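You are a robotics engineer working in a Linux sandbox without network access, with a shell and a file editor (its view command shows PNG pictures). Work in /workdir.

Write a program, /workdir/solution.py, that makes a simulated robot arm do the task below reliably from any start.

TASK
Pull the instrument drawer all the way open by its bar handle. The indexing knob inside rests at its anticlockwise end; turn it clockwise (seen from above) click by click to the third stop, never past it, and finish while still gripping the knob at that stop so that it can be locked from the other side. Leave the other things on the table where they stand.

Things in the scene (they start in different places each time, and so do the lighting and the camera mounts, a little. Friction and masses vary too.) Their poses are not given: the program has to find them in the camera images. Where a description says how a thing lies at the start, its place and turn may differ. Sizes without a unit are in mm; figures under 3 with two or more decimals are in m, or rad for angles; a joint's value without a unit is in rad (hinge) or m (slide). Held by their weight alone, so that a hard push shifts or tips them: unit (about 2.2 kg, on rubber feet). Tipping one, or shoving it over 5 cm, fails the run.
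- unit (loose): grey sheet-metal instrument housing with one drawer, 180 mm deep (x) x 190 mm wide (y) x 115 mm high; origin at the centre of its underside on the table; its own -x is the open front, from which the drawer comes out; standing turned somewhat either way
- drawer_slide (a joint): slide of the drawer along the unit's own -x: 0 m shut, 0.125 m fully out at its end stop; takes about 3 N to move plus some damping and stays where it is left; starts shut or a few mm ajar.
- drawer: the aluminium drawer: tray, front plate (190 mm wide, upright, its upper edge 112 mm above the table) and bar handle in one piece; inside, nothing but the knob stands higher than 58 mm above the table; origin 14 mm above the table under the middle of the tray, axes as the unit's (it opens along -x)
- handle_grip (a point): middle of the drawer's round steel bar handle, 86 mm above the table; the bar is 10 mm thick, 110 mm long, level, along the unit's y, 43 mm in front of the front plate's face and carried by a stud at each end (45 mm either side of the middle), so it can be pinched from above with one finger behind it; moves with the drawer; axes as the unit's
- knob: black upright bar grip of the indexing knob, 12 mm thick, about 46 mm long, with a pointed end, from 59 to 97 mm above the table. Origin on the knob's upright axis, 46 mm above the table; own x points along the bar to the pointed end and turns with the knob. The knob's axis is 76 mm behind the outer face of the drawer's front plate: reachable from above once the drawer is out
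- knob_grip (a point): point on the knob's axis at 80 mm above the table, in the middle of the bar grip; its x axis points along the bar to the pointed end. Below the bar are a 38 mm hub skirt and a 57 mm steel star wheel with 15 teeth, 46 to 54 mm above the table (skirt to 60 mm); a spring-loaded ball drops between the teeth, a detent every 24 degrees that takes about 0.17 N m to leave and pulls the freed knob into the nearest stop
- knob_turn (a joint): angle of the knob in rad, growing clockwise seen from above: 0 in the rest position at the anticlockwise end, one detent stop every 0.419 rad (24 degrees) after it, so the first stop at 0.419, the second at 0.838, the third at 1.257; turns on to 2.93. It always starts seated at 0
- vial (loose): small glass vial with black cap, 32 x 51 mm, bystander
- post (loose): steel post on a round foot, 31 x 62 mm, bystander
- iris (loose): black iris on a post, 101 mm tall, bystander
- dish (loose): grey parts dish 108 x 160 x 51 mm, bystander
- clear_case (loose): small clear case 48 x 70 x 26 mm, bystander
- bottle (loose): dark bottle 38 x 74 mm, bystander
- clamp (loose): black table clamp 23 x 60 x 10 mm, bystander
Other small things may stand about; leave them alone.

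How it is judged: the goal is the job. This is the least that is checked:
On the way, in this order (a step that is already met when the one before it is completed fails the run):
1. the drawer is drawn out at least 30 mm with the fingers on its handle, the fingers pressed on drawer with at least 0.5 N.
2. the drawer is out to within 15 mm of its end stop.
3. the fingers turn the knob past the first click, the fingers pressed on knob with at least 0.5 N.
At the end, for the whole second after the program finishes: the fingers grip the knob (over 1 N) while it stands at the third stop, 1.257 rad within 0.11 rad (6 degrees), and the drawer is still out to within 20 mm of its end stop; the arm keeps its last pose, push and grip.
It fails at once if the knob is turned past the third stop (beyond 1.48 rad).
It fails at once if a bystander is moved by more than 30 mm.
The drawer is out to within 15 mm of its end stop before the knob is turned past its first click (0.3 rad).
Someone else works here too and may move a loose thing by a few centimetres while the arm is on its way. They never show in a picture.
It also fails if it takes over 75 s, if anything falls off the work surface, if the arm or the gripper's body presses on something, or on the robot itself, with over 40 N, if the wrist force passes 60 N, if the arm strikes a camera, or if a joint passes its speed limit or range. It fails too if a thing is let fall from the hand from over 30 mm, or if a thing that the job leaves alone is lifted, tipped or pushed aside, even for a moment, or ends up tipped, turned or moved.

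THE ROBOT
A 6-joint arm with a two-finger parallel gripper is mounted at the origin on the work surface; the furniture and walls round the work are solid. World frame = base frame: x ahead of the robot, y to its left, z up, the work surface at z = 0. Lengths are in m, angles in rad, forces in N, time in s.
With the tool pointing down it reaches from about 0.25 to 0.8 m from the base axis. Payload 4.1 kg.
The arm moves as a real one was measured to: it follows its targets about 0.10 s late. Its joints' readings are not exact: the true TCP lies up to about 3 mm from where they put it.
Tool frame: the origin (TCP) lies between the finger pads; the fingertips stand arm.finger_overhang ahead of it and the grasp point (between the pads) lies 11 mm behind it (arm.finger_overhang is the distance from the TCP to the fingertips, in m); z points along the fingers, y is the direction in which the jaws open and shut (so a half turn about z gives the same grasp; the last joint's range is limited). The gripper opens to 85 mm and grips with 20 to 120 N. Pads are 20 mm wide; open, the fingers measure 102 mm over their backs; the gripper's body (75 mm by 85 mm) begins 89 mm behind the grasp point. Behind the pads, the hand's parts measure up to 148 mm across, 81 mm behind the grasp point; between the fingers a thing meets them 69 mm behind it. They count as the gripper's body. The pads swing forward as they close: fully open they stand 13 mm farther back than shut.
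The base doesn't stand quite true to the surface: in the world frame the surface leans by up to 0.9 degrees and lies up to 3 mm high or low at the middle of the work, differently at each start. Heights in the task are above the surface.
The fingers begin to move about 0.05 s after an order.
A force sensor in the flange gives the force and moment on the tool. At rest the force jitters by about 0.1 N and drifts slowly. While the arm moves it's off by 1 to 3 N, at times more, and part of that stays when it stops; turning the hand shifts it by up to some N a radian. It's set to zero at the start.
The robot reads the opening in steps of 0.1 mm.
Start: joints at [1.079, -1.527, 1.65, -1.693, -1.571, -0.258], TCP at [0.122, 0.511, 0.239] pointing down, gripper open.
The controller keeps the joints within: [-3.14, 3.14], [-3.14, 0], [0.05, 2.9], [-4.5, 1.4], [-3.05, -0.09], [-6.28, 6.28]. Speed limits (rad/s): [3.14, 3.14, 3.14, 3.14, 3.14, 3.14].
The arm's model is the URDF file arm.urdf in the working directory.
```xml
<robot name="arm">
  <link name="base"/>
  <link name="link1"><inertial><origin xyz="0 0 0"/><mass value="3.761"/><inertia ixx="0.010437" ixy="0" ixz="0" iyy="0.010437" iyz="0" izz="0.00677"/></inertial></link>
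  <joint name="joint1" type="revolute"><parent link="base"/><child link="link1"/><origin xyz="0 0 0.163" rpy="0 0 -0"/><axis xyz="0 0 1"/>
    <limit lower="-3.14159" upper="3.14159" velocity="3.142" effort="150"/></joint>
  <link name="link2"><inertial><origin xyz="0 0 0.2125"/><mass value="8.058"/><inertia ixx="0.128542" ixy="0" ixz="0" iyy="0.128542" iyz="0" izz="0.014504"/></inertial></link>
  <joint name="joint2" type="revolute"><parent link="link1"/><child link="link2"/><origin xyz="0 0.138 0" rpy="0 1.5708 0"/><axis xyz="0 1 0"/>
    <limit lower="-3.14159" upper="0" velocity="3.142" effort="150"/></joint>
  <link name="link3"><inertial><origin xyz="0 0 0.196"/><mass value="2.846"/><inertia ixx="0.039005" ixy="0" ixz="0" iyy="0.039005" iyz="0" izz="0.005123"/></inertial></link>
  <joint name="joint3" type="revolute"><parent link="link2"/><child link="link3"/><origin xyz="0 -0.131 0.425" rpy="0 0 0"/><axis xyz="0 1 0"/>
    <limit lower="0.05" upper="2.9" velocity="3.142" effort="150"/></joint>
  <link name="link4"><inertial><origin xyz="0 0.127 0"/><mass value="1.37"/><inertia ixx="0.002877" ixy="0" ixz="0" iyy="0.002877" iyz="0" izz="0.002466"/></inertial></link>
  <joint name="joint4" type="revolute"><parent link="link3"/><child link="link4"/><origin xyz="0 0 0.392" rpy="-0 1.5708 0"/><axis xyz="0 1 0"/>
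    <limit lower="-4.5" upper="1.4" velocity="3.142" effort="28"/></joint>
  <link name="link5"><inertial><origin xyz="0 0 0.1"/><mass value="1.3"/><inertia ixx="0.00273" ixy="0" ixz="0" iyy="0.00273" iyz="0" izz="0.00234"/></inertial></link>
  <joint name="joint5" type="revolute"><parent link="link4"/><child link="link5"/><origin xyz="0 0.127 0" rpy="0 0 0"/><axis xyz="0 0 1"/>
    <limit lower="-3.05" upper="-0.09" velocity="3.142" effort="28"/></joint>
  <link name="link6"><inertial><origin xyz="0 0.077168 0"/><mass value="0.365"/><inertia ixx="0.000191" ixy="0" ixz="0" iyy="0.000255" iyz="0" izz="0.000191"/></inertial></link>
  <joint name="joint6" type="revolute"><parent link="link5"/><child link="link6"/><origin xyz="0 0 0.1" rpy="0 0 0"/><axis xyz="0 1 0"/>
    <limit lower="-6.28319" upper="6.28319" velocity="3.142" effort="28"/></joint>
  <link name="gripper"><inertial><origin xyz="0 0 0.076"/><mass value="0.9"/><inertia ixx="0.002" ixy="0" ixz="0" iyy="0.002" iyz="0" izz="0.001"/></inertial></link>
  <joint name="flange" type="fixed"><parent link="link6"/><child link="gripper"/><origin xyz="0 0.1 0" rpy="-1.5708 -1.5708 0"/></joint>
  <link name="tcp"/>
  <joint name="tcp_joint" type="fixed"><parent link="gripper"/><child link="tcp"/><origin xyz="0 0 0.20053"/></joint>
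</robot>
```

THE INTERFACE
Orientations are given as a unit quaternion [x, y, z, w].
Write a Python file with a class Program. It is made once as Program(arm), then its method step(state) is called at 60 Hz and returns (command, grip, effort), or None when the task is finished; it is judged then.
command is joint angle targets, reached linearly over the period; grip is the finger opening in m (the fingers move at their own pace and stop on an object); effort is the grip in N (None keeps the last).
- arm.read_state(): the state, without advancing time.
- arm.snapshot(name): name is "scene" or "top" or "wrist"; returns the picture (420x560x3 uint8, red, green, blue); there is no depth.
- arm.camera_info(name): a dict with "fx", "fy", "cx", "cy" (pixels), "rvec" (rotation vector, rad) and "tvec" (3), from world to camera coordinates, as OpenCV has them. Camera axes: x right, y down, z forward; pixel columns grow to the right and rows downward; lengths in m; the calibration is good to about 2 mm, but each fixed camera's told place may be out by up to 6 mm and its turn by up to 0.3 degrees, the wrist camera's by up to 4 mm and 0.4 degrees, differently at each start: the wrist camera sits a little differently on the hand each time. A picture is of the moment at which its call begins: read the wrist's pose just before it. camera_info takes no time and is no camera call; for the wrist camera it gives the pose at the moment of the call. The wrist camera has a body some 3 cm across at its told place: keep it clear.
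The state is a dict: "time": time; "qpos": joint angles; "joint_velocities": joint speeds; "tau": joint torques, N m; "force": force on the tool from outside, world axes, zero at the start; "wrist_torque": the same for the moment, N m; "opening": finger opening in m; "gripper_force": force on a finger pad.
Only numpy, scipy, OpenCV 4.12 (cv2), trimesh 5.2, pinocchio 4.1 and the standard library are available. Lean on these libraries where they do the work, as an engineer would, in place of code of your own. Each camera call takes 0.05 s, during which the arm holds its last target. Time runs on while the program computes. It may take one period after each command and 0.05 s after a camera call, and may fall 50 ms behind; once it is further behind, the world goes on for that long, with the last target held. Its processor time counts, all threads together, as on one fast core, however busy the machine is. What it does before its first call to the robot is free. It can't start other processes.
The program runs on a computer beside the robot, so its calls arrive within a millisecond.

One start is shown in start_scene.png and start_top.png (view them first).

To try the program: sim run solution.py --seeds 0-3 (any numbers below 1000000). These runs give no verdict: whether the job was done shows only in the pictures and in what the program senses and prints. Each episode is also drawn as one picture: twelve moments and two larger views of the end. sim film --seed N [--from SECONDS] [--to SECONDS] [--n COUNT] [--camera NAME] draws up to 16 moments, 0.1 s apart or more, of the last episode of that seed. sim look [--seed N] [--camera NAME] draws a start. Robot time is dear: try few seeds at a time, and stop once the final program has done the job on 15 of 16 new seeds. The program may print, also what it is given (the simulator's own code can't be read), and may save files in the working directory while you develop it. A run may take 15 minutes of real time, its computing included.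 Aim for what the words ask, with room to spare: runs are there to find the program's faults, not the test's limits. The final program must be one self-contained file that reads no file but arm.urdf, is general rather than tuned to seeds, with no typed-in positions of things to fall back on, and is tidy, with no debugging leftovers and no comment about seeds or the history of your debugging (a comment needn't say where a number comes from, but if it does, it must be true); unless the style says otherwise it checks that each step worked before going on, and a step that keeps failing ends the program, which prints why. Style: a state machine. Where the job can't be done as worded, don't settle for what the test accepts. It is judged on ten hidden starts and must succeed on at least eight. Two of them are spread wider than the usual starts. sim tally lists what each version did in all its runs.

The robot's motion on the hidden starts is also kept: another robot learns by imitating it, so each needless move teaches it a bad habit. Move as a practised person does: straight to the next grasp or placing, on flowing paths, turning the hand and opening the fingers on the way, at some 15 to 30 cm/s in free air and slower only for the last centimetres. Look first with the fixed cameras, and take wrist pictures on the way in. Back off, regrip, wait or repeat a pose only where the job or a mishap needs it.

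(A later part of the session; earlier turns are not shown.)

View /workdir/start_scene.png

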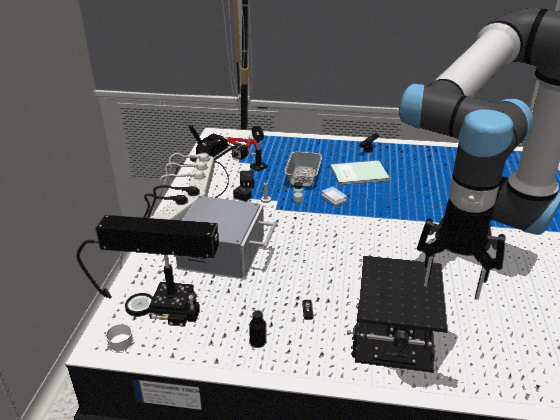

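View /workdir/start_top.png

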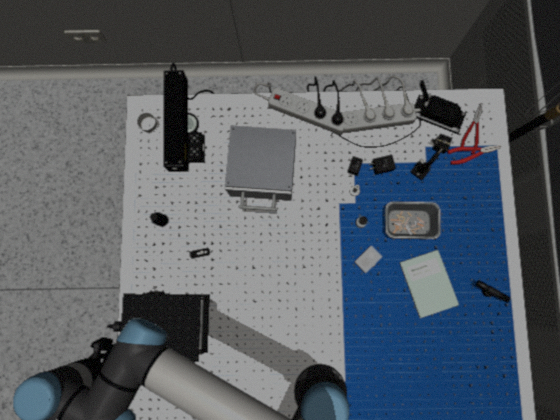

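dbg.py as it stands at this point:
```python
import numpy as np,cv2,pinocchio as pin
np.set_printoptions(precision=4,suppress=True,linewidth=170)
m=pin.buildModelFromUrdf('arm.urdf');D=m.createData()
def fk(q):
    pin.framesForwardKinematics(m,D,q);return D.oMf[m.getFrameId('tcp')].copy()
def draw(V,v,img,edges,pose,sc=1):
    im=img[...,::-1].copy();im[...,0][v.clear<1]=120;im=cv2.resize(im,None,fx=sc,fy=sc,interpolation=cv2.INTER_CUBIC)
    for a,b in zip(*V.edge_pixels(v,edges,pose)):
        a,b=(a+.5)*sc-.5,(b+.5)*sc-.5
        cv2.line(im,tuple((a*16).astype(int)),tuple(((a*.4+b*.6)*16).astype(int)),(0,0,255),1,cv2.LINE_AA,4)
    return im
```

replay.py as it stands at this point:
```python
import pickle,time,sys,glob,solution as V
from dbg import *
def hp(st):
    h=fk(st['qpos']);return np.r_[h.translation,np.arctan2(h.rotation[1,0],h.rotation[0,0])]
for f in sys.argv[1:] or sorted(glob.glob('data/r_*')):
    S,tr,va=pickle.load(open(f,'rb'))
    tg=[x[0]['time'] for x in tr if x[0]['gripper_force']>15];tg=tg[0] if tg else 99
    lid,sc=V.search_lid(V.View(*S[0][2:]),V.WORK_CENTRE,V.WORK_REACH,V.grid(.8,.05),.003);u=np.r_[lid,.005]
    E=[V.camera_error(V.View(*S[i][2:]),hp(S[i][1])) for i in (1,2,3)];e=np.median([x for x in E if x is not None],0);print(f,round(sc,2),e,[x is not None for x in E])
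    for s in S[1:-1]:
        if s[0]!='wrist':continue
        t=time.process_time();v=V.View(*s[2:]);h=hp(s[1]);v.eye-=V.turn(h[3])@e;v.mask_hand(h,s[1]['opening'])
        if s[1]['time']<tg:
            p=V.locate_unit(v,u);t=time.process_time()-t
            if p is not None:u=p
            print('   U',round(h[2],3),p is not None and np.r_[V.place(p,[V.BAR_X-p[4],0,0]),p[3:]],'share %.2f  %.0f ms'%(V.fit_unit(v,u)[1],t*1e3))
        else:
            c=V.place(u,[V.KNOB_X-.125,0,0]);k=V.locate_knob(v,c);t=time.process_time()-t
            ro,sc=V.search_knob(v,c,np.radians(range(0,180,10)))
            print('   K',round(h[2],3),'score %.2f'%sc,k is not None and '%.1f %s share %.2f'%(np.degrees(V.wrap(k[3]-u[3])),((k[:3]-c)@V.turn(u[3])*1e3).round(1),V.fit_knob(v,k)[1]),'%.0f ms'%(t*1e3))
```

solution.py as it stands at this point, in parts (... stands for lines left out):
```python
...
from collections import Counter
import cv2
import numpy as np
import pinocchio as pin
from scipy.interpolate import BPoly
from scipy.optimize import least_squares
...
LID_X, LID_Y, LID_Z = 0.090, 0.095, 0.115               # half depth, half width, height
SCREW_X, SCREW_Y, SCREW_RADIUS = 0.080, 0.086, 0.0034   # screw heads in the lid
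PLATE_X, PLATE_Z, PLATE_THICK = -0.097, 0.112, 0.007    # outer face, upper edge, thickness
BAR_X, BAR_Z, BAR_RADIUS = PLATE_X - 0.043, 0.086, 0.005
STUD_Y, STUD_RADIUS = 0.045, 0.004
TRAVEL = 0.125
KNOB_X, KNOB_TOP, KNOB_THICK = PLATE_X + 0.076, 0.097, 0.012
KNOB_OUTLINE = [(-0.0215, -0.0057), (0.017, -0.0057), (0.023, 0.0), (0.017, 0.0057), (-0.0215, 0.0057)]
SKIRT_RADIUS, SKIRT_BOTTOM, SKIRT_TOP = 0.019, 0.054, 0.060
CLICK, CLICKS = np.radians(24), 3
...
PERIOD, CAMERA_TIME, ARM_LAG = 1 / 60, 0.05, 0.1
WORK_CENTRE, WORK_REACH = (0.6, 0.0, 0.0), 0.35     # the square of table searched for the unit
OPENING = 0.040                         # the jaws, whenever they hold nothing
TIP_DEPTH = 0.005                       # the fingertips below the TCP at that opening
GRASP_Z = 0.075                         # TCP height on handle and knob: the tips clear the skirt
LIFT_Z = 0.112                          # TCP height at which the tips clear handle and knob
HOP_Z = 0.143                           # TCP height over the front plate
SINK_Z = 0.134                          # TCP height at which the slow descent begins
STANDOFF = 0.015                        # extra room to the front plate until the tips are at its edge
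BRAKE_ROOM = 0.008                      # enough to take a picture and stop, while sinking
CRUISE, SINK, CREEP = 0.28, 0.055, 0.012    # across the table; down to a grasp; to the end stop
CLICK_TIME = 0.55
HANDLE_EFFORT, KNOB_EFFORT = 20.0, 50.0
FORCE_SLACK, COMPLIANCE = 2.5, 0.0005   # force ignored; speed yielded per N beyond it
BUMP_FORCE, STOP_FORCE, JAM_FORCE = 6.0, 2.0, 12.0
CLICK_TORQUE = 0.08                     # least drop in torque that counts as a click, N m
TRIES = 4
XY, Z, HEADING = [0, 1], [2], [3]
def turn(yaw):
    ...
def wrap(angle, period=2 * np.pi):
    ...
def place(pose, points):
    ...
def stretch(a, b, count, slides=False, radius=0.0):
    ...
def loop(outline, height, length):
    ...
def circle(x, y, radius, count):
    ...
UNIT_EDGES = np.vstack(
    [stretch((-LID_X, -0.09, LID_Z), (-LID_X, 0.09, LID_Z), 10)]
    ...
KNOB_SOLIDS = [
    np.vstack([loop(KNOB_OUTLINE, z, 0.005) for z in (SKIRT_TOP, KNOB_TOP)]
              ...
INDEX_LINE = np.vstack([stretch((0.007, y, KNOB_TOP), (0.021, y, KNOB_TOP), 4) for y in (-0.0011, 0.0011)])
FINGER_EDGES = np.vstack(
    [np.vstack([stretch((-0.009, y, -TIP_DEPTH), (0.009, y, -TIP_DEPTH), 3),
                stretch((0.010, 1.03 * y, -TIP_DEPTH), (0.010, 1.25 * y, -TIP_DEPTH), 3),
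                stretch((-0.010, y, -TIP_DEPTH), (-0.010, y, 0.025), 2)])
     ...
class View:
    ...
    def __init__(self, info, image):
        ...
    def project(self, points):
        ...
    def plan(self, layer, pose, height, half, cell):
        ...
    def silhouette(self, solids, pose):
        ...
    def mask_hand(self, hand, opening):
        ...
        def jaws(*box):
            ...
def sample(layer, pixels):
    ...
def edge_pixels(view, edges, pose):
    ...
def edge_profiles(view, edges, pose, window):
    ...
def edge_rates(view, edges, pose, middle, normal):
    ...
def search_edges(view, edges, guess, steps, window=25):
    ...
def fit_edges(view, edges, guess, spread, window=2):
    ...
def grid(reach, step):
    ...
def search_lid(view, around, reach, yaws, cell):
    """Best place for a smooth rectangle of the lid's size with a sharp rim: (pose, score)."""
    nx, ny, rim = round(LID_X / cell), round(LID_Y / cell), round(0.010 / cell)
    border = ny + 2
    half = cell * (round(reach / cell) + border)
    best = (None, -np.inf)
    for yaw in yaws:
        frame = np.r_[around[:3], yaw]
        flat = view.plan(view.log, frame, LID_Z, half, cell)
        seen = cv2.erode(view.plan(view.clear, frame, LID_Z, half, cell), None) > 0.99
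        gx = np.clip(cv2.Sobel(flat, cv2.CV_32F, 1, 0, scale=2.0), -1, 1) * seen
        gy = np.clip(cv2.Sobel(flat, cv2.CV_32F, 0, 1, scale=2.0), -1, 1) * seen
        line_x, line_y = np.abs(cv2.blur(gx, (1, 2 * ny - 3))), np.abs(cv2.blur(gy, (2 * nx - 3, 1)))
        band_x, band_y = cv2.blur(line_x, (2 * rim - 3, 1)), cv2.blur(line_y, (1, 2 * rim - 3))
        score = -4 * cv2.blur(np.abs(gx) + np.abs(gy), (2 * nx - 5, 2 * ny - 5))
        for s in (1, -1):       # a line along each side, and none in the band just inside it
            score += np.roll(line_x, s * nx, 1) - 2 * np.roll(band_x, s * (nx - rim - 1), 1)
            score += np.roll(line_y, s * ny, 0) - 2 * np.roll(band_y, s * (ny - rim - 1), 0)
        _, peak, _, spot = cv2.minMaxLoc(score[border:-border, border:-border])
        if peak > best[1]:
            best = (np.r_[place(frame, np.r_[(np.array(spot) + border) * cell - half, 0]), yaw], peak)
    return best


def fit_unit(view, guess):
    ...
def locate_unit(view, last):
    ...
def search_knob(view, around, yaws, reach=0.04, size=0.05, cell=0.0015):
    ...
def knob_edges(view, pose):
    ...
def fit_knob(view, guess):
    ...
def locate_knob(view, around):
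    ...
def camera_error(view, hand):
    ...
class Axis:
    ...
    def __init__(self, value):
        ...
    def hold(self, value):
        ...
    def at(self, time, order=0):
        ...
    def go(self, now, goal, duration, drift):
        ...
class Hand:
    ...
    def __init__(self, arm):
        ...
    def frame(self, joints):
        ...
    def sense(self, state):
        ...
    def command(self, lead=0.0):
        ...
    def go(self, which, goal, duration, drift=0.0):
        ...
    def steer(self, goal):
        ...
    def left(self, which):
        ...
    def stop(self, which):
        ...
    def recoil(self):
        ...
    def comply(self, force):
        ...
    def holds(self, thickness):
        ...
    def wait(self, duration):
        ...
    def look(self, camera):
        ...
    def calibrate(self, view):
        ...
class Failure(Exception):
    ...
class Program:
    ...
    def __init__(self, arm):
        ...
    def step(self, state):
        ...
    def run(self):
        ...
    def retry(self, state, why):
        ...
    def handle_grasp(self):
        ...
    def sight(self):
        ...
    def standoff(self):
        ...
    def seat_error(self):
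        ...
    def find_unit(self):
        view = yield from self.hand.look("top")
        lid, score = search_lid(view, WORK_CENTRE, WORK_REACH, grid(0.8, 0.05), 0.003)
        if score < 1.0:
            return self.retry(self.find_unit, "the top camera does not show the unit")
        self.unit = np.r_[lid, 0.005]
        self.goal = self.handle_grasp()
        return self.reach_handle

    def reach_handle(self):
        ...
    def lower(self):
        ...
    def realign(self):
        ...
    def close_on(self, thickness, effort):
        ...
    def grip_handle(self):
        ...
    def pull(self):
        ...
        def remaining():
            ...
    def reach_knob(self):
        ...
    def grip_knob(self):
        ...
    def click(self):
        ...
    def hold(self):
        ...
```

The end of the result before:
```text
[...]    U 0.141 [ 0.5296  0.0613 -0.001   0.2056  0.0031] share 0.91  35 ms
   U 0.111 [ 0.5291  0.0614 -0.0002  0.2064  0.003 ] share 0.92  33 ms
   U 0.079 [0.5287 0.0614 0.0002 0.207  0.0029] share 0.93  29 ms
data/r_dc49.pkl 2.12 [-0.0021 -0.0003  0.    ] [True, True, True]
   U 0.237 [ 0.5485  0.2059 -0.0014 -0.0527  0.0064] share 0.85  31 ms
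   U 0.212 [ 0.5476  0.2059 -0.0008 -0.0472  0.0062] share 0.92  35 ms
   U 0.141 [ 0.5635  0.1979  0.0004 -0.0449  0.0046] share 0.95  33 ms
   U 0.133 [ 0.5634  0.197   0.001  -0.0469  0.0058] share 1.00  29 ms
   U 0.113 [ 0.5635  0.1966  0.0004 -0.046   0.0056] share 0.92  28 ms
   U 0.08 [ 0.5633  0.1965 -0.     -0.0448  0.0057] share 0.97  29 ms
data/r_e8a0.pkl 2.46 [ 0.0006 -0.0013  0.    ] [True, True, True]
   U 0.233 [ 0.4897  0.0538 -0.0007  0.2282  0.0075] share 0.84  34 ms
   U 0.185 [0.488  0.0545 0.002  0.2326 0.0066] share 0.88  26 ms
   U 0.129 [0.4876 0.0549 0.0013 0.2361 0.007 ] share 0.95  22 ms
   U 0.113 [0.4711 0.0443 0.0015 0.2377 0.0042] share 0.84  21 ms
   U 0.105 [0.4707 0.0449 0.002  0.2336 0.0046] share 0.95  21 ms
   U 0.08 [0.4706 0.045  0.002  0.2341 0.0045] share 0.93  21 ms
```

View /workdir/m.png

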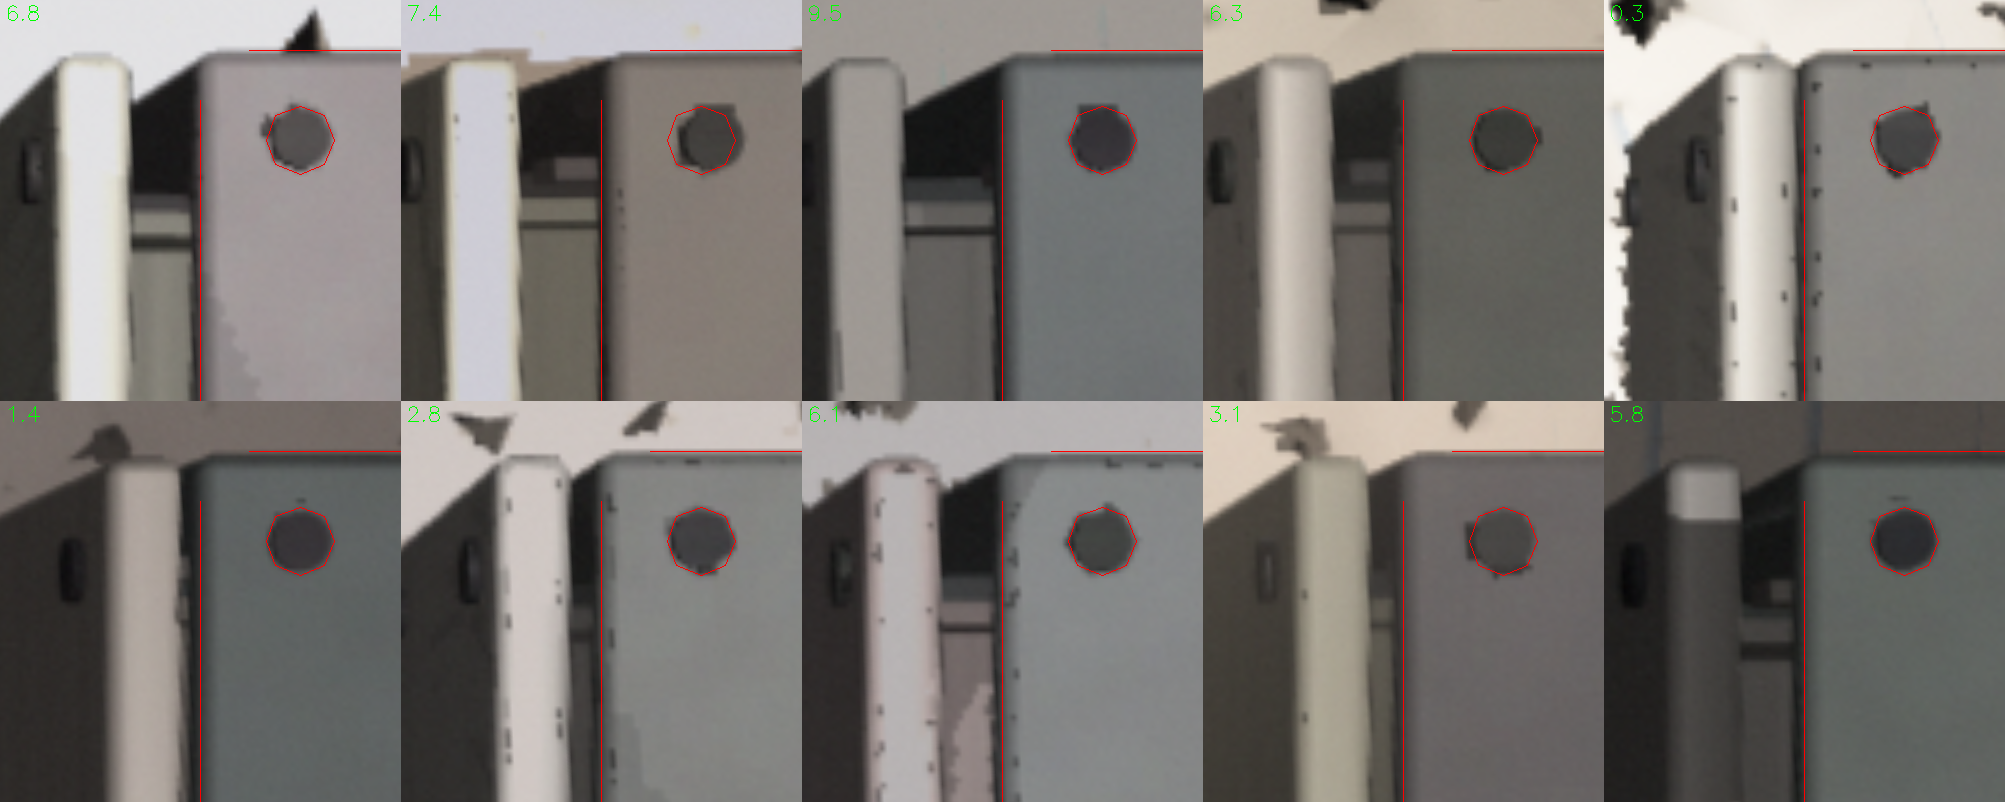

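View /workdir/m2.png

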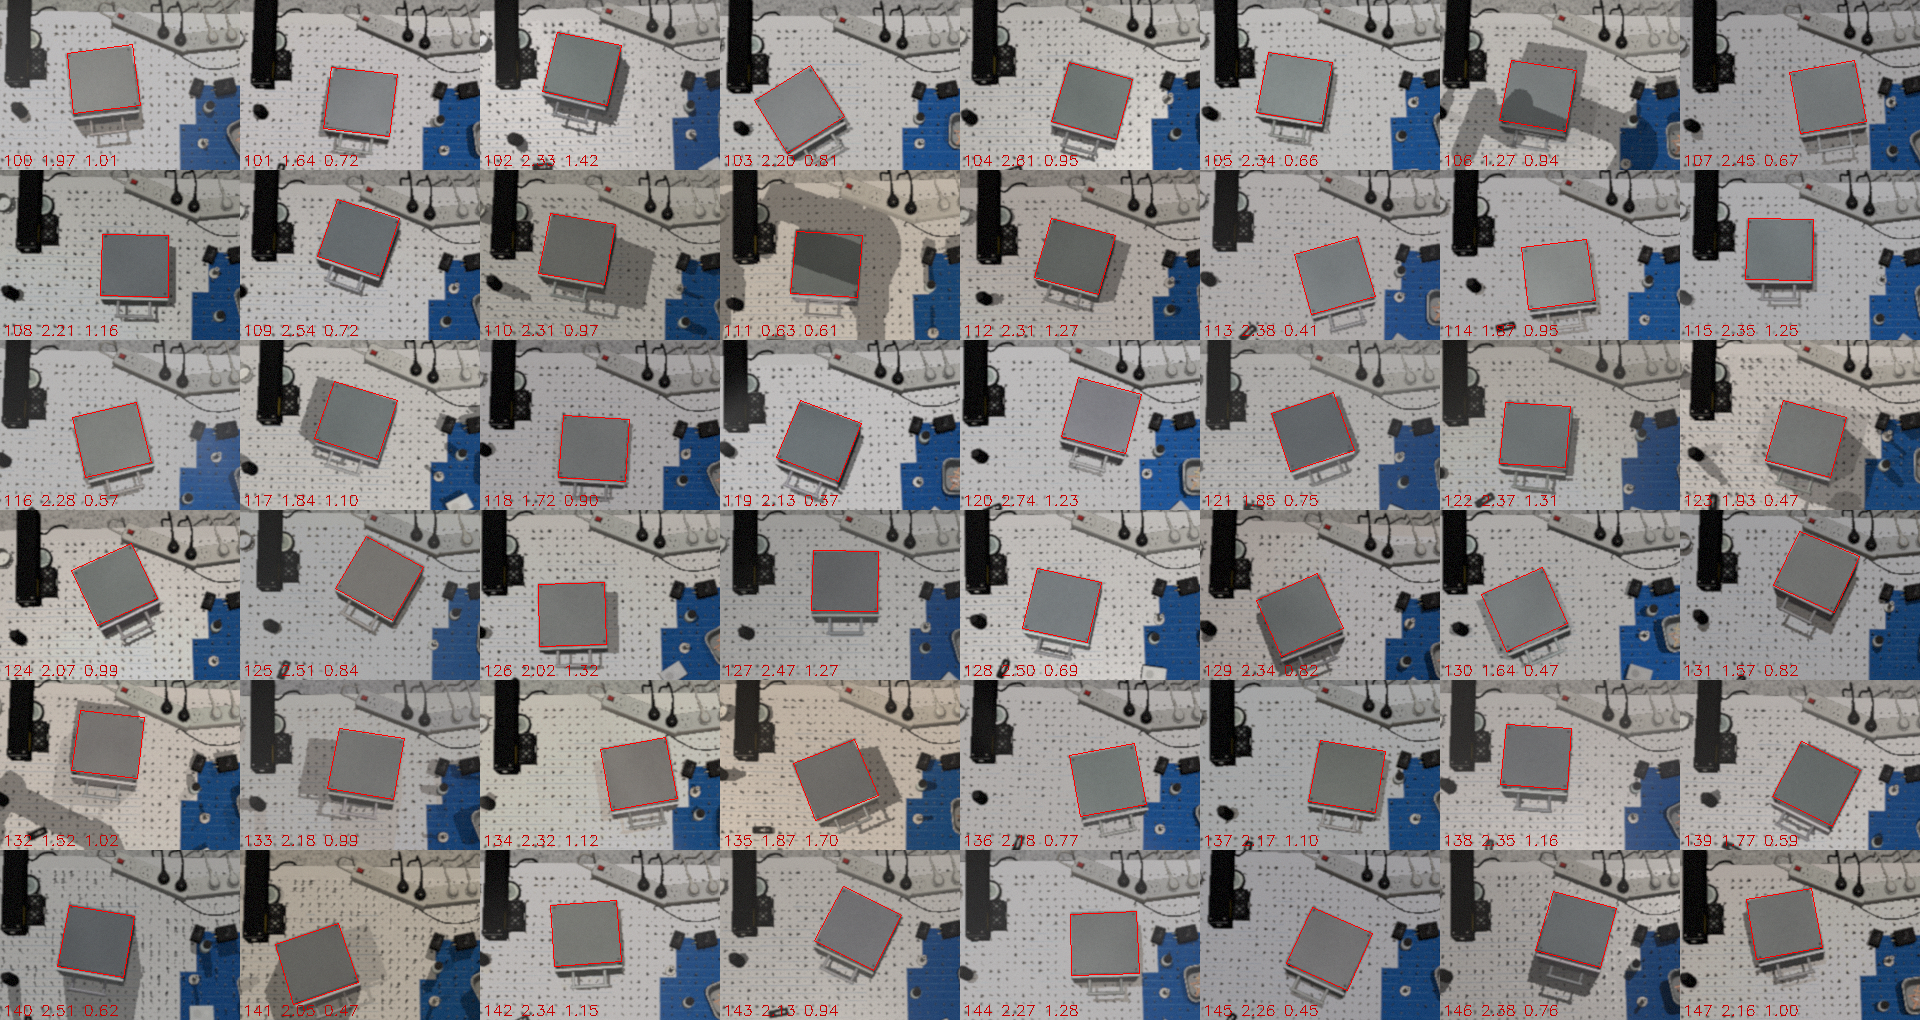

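```bash
cd /workdir; cat > t9.py <<'E'
import pickle,glob,solution as V
from dbg import *
c=pickle.load(open('data/p0_0.pkl','rb'))['top'][0]
def maps(view,yaws,around=(.6,0,0),reach=.35,cell=.003):
    nx, ny, rim = round(.09 / cell), round(.095 / cell), round(0.010 / cell);border=ny+2;half = cell * (round(reach / cell) + border)
    for yaw in yaws:
        frame = np.r_[around[:3], yaw];flat = view.plan(view.log, frame, .115, half, cell)
        gx = np.clip(cv2.Sobel(flat, cv2.CV_32F, 1, 0, scale=2.0), -1, 1);gy = np.clip(cv2.Sobel(flat, cv2.CV_32F, 0, 1, scale=2.0), -1, 1)
        lx, ly = np.abs(cv2.blur(gx, (1, 2 * ny - 3))), np.abs(cv2.blur(gy, (2 * nx - 3, 1)))
        bx, by = cv2.blur(lx, (2 * rim - 3, 1)), cv2.blur(ly, (1, 2 * rim - 3))
        ro=cv2.blur(np.abs(gx) + np.abs(gy), (2 * nx - 5, 2 * ny - 5))
        L=[np.roll(lx,s*nx,1) for s in(1,-1)]+[np.roll(ly,s*ny,0) for s in(1,-1)]
        B=sum([np.roll(bx,s*(nx-rim-1),1) for s in(1,-1)]+[np.roll(by,s*(ny-rim-1),0) for s in(1,-1)])
        g=np.arange(flat.shape[0])*cell-half;X,Y=np.meshgrid(g,g);W=V.place(frame,np.dstack([X,Y,0*X]))
        k=np.s_[border:-border,border:-border];mn=np.min(L,0)
        yield W[k],[(sum(L)-2*B-4*ro)[k],(sum(L)+2*mn-2*B-4*ro)[k],(sum(L)+2*mn-B-2*ro)[k],(sum(L)+4*mn-B-3*ro)[k]]
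res=[]
for f in sorted(glob.glob('tops/*')):
    v=V.View(c,cv2.imread(f)[...,::-1].copy());p,_=V.search_lid(v,(.6,0,0),.35,V.grid(.8,.05),.003)
    good=np.full(4,-9.);bad=np.full(4,-9.);where=[None]*4
    for W,S in maps(v,V.grid(.8,.05)):
        near=np.linalg.norm(W[...,:2]-p[:2],axis=2)<.025
        for i,s in enumerate(S):
            good[i]=max(good[i],s[near].max());b=np.where(near,-9,s)
            if b.max()>bad[i]:bad[i]=b.max();where[i]=W.reshape(-1,3)[b.argmax()][:2].round(2)
    res.append((good,bad))
    if (good-bad).min()<.8:print(f,p[:2],good,bad,where[0],where[3])
r=np.array(res);print(r[:,0].min(0),r[:,1].max(0),(r[:,0]-r[:,1]).min(0))
E
python3 t9.py
```

```text
tops/132.png [0.6963 0.1554] [1.5186 2.4136 2.9657 3.6894] [0.7366 0.8243 1.5242 1.3317] [0.73 0.15] [0.73 0.15]
[0.6301 1.4377 2.6608 2.9283] [1.036  1.0883 1.8797 1.8481] [0.782  1.5332 1.1505 1.0802]
```

```bash
cd /workdir; python3 - <<'E'
s=open('solution.py').read()
def rep(a,b):
    global s
    assert s.count(a)==1,a
    s=s.replace(a,b)
def cut(a,b,new):
    global s
    i=s.index(a);j=s.index(b,i);s=s[:i]+new+s[j:]
cut("        score = -4 * cv2.blur","        _, peak, _, spot = cv2.minMaxLoc(score",'''        sides, inside = [], 4 * cv2.blur(np.abs(gx) + np.abs(gy), (2 * nx - 5, 2 * ny - 5))
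        for s in (1, -1):       # a line along each side, and none in the band just inside it
            sides += [np.roll(line_x, s * nx, 1), np.roll(line_y, s * ny, 0)]
            inside += 2 * (np.roll(band_x, s * (nx - rim - 1), 1) + np.roll(band_y, s * (ny - rim - 1), 0))
        score = sum(sides) + 2 * np.min(sides, axis=0) - inside
''')
rep("if score < 1.0:","if score < 0.5:")
open('solution.py','w').write(s)
E
python3 replay.py | grep -E 'False|pkl'; sed -n '/^# -* motion/,$p' solution.py; cat solution.py logger.py > dev.py; for s in 9 111 106; do sim run dev.py --seeds $s; done
```

```text
data/r_1a32.pkl 3.97 [ 0.0039 -0.0005 -0.    ] [True, True, True]
data/r_4778.pkl 4.29 [-0.0007  0.0015  0.    ] [True, True, True]
data/r_505b.pkl 4.5 [-0.0006 -0.0009  0.    ] [True, True, True]
data/r_59bc.pkl 3.9 [-0.0009  0.0031 -0.    ] [True, True, True]
data/r_67ab.pkl 4.28 [0.0004 0.0003 0.    ] [True, True, True]
data/r_7585.pkl 3.71 [-0.0021 -0.001   0.    ] [True, True, True]
   U 0.233 False share 0.61  44 ms
   K 0.134 score 1.13 False 32 ms
data/r_7604.pkl 4.29 [0.     0.0013 0.    ] [True, True, True]
data/r_bdb0.pkl 3.9 [ 0.0023  0.0004 -0.    ] [True, True, True]
   K 0.074 score 0.43 False 29 ms
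data/r_c095.pkl 2.2 [-0.0011  0.0031  0.    ] [True, True, True]
data/r_dc49.pkl 3.59 [-0.0021 -0.0003  0.    ] [True, True, True]
data/r_e8a0.pkl 4.35 [ 0.0006 -0.0013  0.    ] [True, True, True]
# ---------------------------------------------------------------- motion

class Axis:
    """One coordinate of the hand, which can be sent to a new goal at any moment without a jolt."""

    def __init__(self, value):
        self.hold(value)

    def hold(self, value):
        self.curve, self.end, self.goal, self.drift = None, 0.0, value, 0.0

    def at(self, time, order=0):
        if time < self.end:
            return float(self.curve(time, order))
        return (self.goal + self.drift * (time - self.end), self.drift, 0.0)[order]

    def go(self, now, goal, duration, drift):
        """Reach the goal after the duration, and run on from there at the speed drift."""
        start = [self.at(now, order) for order in range(3)]
        self.curve = BPoly.from_derivatives([now, now + duration], [start, [goal, drift, 0.0]])
        self.end, self.goal, self.drift = now + duration, goal, drift


class Hand:
    """The downward-pointing gripper: its planned (x, y, z, heading) and what it senses."""

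    def __init__(self, arm):
        self.arm = arm
        self.model = pin.buildModelFromUrdf("arm.urdf")
        self.data = self.model.createData()
        self.tcp = self.model.getFrameId("tcp")
        self.give = np.zeros(4)         # how far the hand has yielded from its plan
        self.camera_errors = []
        self.pose = np.zeros(4)
        state = arm.read_state()
        self.time = self.world_time = state["time"]
        self.sense(state)
        self.joints = np.array(state["qpos"])
        self.axes = [Axis(value) for value in self.pose]
        self.grip, self.effort = self.opening, HANDLE_EFFORT

    def frame(self, joints):
        pin.framesForwardKinematics(self.model, self.data, joints)
        return self.data.oMf[self.tcp]

    def sense(self, state):
        # The plan's clock waits for a slow computation, so that the arm never has to race after it.
        self.time += min(state["time"] - self.world_time, CAMERA_TIME)
        self.world_time, self.opening, self.squeeze = state["time"], state["opening"], state["gripper_force"]
        self.force, self.twist = np.array(state["force"]), state["wrist_torque"][2]
        frame = self.frame(np.array(state["qpos"]))
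        heading = np.arctan2(frame.rotation[1, 0], frame.rotation[0, 0])
        self.pose = np.r_[frame.translation, self.pose[3] + wrap(heading - self.pose[3])]

    def command(self, lead=0.0):
        """The order for this period."""
        pose = self.give + [axis.at(self.time + PERIOD + lead) for axis in self.axes]
        rotation = turn(pose[3]) @ np.diag([1.0, -1.0, -1.0])
        for _ in range(3):
            frame = self.frame(self.joints)
            error = np.r_[pose[:3] - frame.translation, pin.log3(rotation @ frame.rotation.T)]
            jacobian = pin.computeFrameJacobian(self.model, self.data, self.joints, self.tcp,
                                                pin.LOCAL_WORLD_ALIGNED)
            self.joints = self.joints + np.linalg.solve(jacobian, error)
        return self.joints, self.grip, self.effort

    def go(self, which, goal, duration, drift=0.0):
        """Send some coordinates to a goal: one number, or a pose from which they are taken."""
        for i in which:
            value, speed = (v[i] if np.ndim(v) else v for v in (goal, drift))
            self.axes[i].go(self.time, value - self.give[i], duration, speed)

    def steer(self, goal):
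        """Head for the place above a goal, taking longer than planned only if it has moved."""
        change = goal - self.give - [axis.goal for axis in self.axes]
        needed = 0.25 + max(np.linalg.norm(change[:2]) / 0.12, abs(change[3]) / 1.2)
        self.go(XY + HEADING, goal, max(self.left(XY), needed))

    def left(self, which):
        """Time until these coordinates are planned to arrive."""
        return max(self.axes[i].end for i in which) - self.time

    def stop(self, which):
        for i in which:
            self.axes[i].hold(self.pose[i] - self.give[i])

    def recoil(self):
        """Stop, with a small step up that brakes a descent and takes the load off the fingertips."""
        self.stop(XY + HEADING)
        self.axes[2].hold(self.pose[2] + 0.003 - self.give[2])

    def comply(self, force):
        """Yield to the part of a force that is more than the sensor's error."""
        size = np.linalg.norm(force)
        if size > FORCE_SLACK:
            self.give[:3] += force / size * min(COMPLIANCE * (size - FORCE_SLACK), 0.02) * PERIOD

    def holds(self, thickness):
        return self.squeeze > 0.6 * self.effort and abs(self.opening - thickness) < 0.005

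    def wait(self, duration):
        end = self.time + duration
        while self.time < end:
            yield self.command()

    def look(self, camera):
        """Take a picture on the move. The target held meanwhile is that of the call's middle."""
        yield self.command(lead=CAMERA_TIME / 2)
        view = View(self.arm.camera_info(camera), self.arm.snapshot(camera))
        if camera == "wrist":
            self.calibrate(view)
            view.mask_hand(self.pose, self.opening)
        self.sense(self.arm.read_state())
        return view

    def calibrate(self, view):
        """Shift the wrist camera's told place until the fingertips appear where they are."""
        if len(self.camera_errors) < 3 and abs(self.opening - OPENING) < 0.001:
            error = camera_error(view, self.pose)
            if error is not None:
                self.camera_errors.append(error)
        if self.camera_errors:
            view.eye -= turn(self.pose[3]) @ np.median(self.camera_errors, axis=0)


# ---------------------------------------------------------------- the task

class Failure(Exception):
    """A step keeps failing."""


class Program:
    """A state machine. Each state is a generator that yields arm orders and returns the next state.

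    find_unit > reach_handle > lower > grip_handle > pull > reach_knob > lower > grip_knob
    > click (three times) > hold. After a mishap, realign lifts the hand and looks again.
    """

    def __init__(self, arm):
        self.hand = Hand(arm)
        self.unit = None            # x, y, z, yaw, slide
        self.goal = None            # the hand's pose for the next grasp
        self.drawer_out = False
        self.rest_heading = None    # the hand's heading on the knob at its anticlockwise end
        self.felt = []              # (heading, torque) while turning the knob
        self.tare = np.zeros(3)     # the force reading just before the jaws shut
        self.setbacks = Counter()
        self.orders = self.run()

    def step(self, state):
        self.hand.sense(state)
        return next(self.orders, None)

    def run(self):
        state = self.find_unit
        try:
            while state:
                state = yield from state()
        except Failure as failure:
            print(f"Giving up: {failure}.")

    def retry(self, state, why):
        self.setbacks[why] += 1
        if self.setbacks[why] >= TRIES:
            raise Failure(why)
        print(f"{self.hand.world_time:.1f} s: {why}; trying again.")
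        return state

    # ---- looking and feeling

    def handle_grasp(self):
        """Jaws across the bar, with the wrist camera on the side away from the lamp."""
        return np.r_[place(self.unit, [BAR_X - self.unit[4], 0, GRASP_Z]), self.unit[3] - np.pi / 2]

    def sight(self):
        """Renew the goal from a wrist picture. Tells whether the handle or knob was found."""
        view = yield from self.hand.look("wrist")
        if self.drawer_out:
            knob = locate_knob(view, self.goal[:3] - [0, 0, GRASP_Z])
            if knob is None:
                return False
            # Of the two headings that fit the bar, the one that turns the camera away from the housing.
            usual = self.unit[3] - np.pi
            self.goal = np.r_[knob[:2], self.goal[2], usual + wrap(knob[3] - usual, np.pi)]
        else:
            unit = locate_unit(view, self.unit)
            if unit is None:
                return False
            self.unit = unit
            self.goal = self.handle_grasp()
        return True

    def standoff(self):
        """The goal, drawn back a little from the front plate."""
        return self.goal - np.r_[turn(self.unit[3])[:, 0] * STANDOFF, 0]

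    def seat_error(self):
        """How far the first stop was felt from where the pictures put it.

        Passing through a stop, the torque swings from its lowest to its highest within a few degrees.
        """
        felt = np.reshape(self.felt, (-1, 2)) - [self.rest_heading - CLICK, 0]
        offset, twist = felt[np.abs(felt[:, 0]) < CLICK / 3].T
        if len(offset) < 10:
            return 0.0
        before, after = offset[twist.argmin()], offset[twist.argmax()]
        return (before + after) / 2 if 0 < before - after < CLICK / 4 else 0.0

    # ---- states

    def find_unit(self):
        view = yield from self.hand.look("top")
        lid, score = search_lid(view, WORK_CENTRE, WORK_REACH, grid(0.8, 0.05), 0.003)
        if score < 0.5:
            return self.retry(self.find_unit, "the top camera does not show the unit")
        self.unit = np.r_[lid, 0.005]
        self.goal = self.handle_grasp()
        return self.reach_handle

    def reach_handle(self):
        """Cross the table at the starting height, and sink towards the handle at the end."""
        hand = self.hand
        hand.grip = OPENING
        speed_up, slow_down = 0.7, 1.2
        way = self.standoff() - hand.pose
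        span = max(np.linalg.norm(way[:2]) / CRUISE, 1.8)
        velocity = way / span
        hand.go(XY + HEADING, hand.pose + velocity * speed_up / 2, speed_up, drift=velocity)
        yield from hand.wait(span + (speed_up - slow_down) / 2)
        hand.go(XY + HEADING, self.standoff(), slow_down)
        yield from hand.wait(0.3)
        hand.go(Z, SINK_Z, 1.0, drift=-SINK)
        for _ in range(2):
            yield from hand.wait(0.27)
            if (yield from self.sight()):
                hand.steer(self.standoff())
        yield from hand.wait(hand.left(Z))
        return self.lower

    def lower(self):
        """Come down round the handle or knob, which someone may still move.

        A picture is taken just before each height at which a fingertip could land on something.
        That height is then passed with an eye on the force, which a camera call would interrupt.
        """
        hand = self.hand
        name, top = ("knob", KNOB_TOP) if self.drawer_out else ("handle", BAR_Z + BAR_RADIUS)
        hand.go(Z, self.goal, 0.2 + (hand.pose[2] - self.goal[2]) / SINK)
        free = hand.force
        for height in (LID_Z + TIP_DEPTH + BRAKE_ROOM, top + TIP_DEPTH + BRAKE_ROOM, GRASP_Z + 0.004):
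            if hand.pose[2] < self.unit[2] + height - BRAKE_ROOM / 2:
                continue
            while hand.pose[2] > self.unit[2] + height and hand.left(Z) > -ARM_LAG:
                if np.linalg.norm(hand.force - free) > BUMP_FORCE or hand.squeeze > 1.0:
                    return self.retry(self.realign, f"the fingers touch something by the {name}")
                yield hand.command()
            before = self.goal
            if not (yield from self.sight()):
                return self.retry(self.realign, f"the wrist camera does not show the {name}")
            shift = self.goal - before
            along, across, _ = np.abs(shift[:3] @ turn(self.goal[3]))
            if along > 0.015 or across > 0.007 or abs(shift[3]) > 0.2 or hand.left(XY) > 0.25:
                return self.retry(self.realign, f"the {name} is not where it was")
            hand.steer(self.goal)
            hand.go(Z, self.goal, max(hand.left(Z), 0.2))
        return self.grip_knob if self.drawer_out else self.grip_handle

    def realign(self):
        """Get the open fingers clear and over the goal; go higher if it can't be seen."""
        hand = self.hand
        if hand.grip < OPENING:
            hand.grip = OPENING
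            yield from hand.wait(0.25)
        hand.recoil()
        lift = self.unit[2] + LIFT_Z - hand.pose[2]
        if lift > 0.003:
            hand.go(Z, hand.pose[2] + lift, 0.2 + lift / 0.12)
            yield from hand.wait(hand.left(Z))
        while not (yield from self.sight()):
            self.retry(self.realign, "the wrist camera has lost sight of the unit")
            hand.go(Z, hand.pose[2] + 0.04, 0.5)
            yield from hand.wait(0.6)
        hand.steer(self.goal)
        yield from hand.wait(hand.left(XY) - 0.1)
        return self.lower

    def close_on(self, thickness, effort):
        """Shut the jaws, letting the hand centre itself. Tells whether they hold such a bar."""
        hand = self.hand
        self.tare = hand.force
        hand.grip, hand.effort = 0.0, effort
        deadline, held = hand.time + 1.5, 0
        while held < 5 and hand.time < deadline:
            hand.comply(hand.force - self.tare)
            yield hand.command()
            held = held + 1 if hand.holds(thickness) else 0
        return held > 0

    def grip_handle(self):
        if (yield from self.close_on(2 * BAR_RADIUS, HANDLE_EFFORT)):
            return self.pull
        return self.retry(self.realign, "the fingers miss the handle")

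    def pull(self):
        """Draw the drawer out, creeping over the last millimetres until its end stop is felt."""
        hand = self.hand
        out = -turn(self.unit[3])[:, 0]

        def remaining():
            return TRAVEL - BAR_X - (hand.pose - self.unit[:4])[:3] @ out

        way = max(remaining() - 0.003, 0.0)
        hand.go(XY, hand.pose[:3] + out * way, 0.3 + way / 0.13, drift=out * CREEP)
        drag = []
        while remaining() > -0.005 and hand.holds(2 * BAR_RADIUS):
            force = hand.force - self.tare
            drag.append(-force @ out)
            rise = np.mean(drag[-2:]) - np.median(drag[-18:])
            if np.mean(drag[-3:]) > JAM_FORCE or (remaining() < 0.005 and rise > STOP_FORCE):
                break
            hand.comply(force + out * drag[-1])
            yield hand.command()
        hand.stop(XY)
        self.unit[4] = TRAVEL - remaining()
        if not hand.holds(2 * BAR_RADIUS):
            return self.retry(self.realign, "the handle slips from the fingers")
        if remaining() > 0.008:
            yield from hand.wait(0.3)
            return self.retry(self.pull, "the drawer sticks")
        self.drawer_out = True
        return self.reach_knob

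    def reach_knob(self):
        """Let go and hop over the front plate, turning the hand to the knob's bar."""
        hand = self.hand
        hand.grip = OPENING
        self.goal = np.r_[place(self.unit, [KNOB_X - self.unit[4], 0, GRASP_Z]), hand.pose[3]]
        yield from self.sight()
        hand.go(Z, self.unit[2] + HOP_Z, 0.65)
        yield from hand.wait(0.3)
        hand.go(XY + HEADING, self.goal, 1.1)
        yield from hand.wait(0.3)
        if (yield from self.sight()):
            hand.steer(self.goal)
        yield from hand.wait(hand.left(XY) - 0.5)
        hand.go(Z, self.unit[2] + SINK_Z, 0.3, drift=-SINK)
        yield from hand.wait(0.3)
        return self.lower

    def grip_knob(self):
        if self.rest_heading is None:
            self.rest_heading = self.goal[3]
        if (yield from self.close_on(KNOB_THICK, KNOB_EFFORT)):
            return self.click
        return self.retry(self.realign, "the fingers miss the knob")

    def click(self):
        """Turn on to the next stop: the detent must first resist and then give way."""
        hand = self.hand
        stop = round((self.rest_heading - hand.pose[3]) / CLICK) + 1
        if stop > CLICKS:
            return self.hold
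        if stop == CLICKS:
            self.rest_heading += self.seat_error()
        hand.go(HEADING, self.rest_heading - stop * CLICK, CLICK_TIME)
        first = len(self.felt)
        while hand.left(HEADING) > -ARM_LAG / 2:
            self.felt.append((hand.pose[3], hand.twist))
            hand.comply(hand.force - self.tare)
            yield hand.command()
        if not hand.holds(KNOB_THICK):
            return self.retry(self.realign, "the knob slips from the fingers")
        twist = np.array(self.felt)[first:, 1]
        if np.max(np.maximum.accumulate(twist) - twist) < CLICK_TORQUE:
            return self.retry(self.realign, "no click is felt")
        return self.click

    def hold(self):
        """Come to rest with the knob in the fingers."""
        hand = self.hand
        yield from hand.wait(0.2)
        if not hand.holds(KNOB_THICK):
            return self.retry(self.realign, "the knob slips from the fingers")
        turned = self.rest_heading - hand.pose[3]
        if abs(turned - CLICKS * CLICK) > CLICK / 4:
            raise Failure(f"the knob stands at {np.degrees(turned):.0f} degrees, not at its third stop")
        print("Done: the drawer is out and the knob is held at its third stop.")
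        return None
seed 9: ran (13.44 s, 0.09 s of it while the program computed)
  peaks (forces smoothed over 0.04 s; joint_speed as a share of its limit): {'wrist_N': 7.43, 'joint_speed': 0.57}; upsets: ['unit was moved 22 mm at 3.6 s']
  printed:
       2.59 z=0.229 True [ 0.4898  0.053   0.0757 -1.3412] 0.0074
       2.94 z=0.176 True [ 0.4882  0.0543  0.076  -1.3373] 0.0072
       3.49 z=0.125 True [ 0.4876  0.0548  0.0762 -1.335 ] 0.007
    3.8 s: the fingers touch something by the handle; trying again.
       4.14 z=0.113 True [ 0.4712  0.0441  0.0756 -1.3328] 0.005
       4.89 z=0.099 True [ 0.4707  0.0448  0.0771 -1.3345] 0.0037
       5.24 z=0.079 True [ 0.4706  0.0451  0.0771 -1.3366] 0.0045
       7.34 z=0.078 True [ 0.4677  0.0446  0.0771 -2.2762] 36.2
       8.01 z=0.143 True [ 0.4687  0.0438  0.0771 -2.2837] 35.7
       8.81 z=0.126 True [ 0.4686  0.0431  0.0771 -2.2732] 36.3
       9.11 z=0.107 True [ 0.4685  0.043   0.0771 -2.2714] 36.4
       9.71 z=0.079 True [ 0.4686  0.0432  0.0771 -2.2664] 36.7
       seat -0.65
    Done: the drawer is out and the knob is held at its third stop.
    log e8a0
seed 9 drawn, picture: /workdir/pics/film_21_9.png
1 run
seed 111: ran (12.31 s, 0.16 s of it while the program computed)
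  peaks (forces smoothed over 0.04 s; joint_speed as a share of its limit): {'wrist_N': 6.45, 'joint_speed': 0.46}
  printed:
       2.39 z=0.229 True [ 0.4833  0.1915  0.0769 -1.6411] 0.0074
       2.74 z=0.176 True [ 0.4821  0.1914  0.0788 -1.6407] 0.0068
       3.24 z=0.128 True [ 0.4817  0.191   0.0779 -1.6347] 0.0068
       3.66 z=0.102 True [ 0.4819  0.1916  0.0778 -1.6443] 0.0077
       4.16 z=0.080 True [ 0.4817  0.1913  0.0773 -1.6396] 0.0075
       6.21 z=0.078 True [ 0.4829  0.1924  0.0773 -2.5833] 35.9
       6.88 z=0.144 True [ 0.483   0.1914  0.0773 -2.5597] 37.3
       7.67 z=0.126 True [ 0.4826  0.1893  0.0773 -2.5561] 37.5
       7.97 z=0.107 True [ 0.4824  0.1893  0.0773 -2.5573] 37.4
       8.57 z=0.079 True [ 0.4822  0.1895  0.0773 -2.5619] 37.2
       seat -0.84
    Done: the drawer is out and the knob is held at its third stop.
    log 8fb8
seed 111 drawn, picture: /workdir/pics/film_22_111.png
1 run
seed 106: ran (12.19 s, 0.09 s of it while the program computed)
  peaks (forces smoothed over 0.04 s; joint_speed as a share of its limit): {'wrist_N': 8.66, 'joint_speed': 0.45}
  printed:
       2.33 z=0.228 True [ 0.471   0.19    0.0785 -1.7092] 0.0096
       2.67 z=0.176 True [ 0.4701  0.1893  0.0783 -1.707 ] 0.0096
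       3.19 z=0.127 True [ 0.4698  0.189   0.0765 -1.7068] 0.0098
       3.62 z=0.100 True [ 0.4696  0.1891  0.0763 -1.7066] 0.0096
       4.11 z=0.078 True [ 0.4693  0.1891  0.0762 -1.7054] 0.0095
       6.09 z=0.076 True [ 0.4747  0.1908  0.0762 -2.6396] 36.5
       6.76 z=0.143 True [ 0.4747  0.19    0.0762 -2.6322] 36.9
       7.58 z=0.125 True [ 0.4735  0.1885  0.0762 -2.6306] 37.0
       7.88 z=0.106 True [ 0.4733  0.1885  0.0762 -2.6299] 37.0
       8.47 z=0.078 True [ 0.4731  0.1888  0.0762 -2.6301] 37.0
       seat -0.74
    Done: the drawer is out and the knob is held at its third stop.
    log b4d6
seed 106 drawn, picture: /workdir/pics/film_23_106.png
1 run
```

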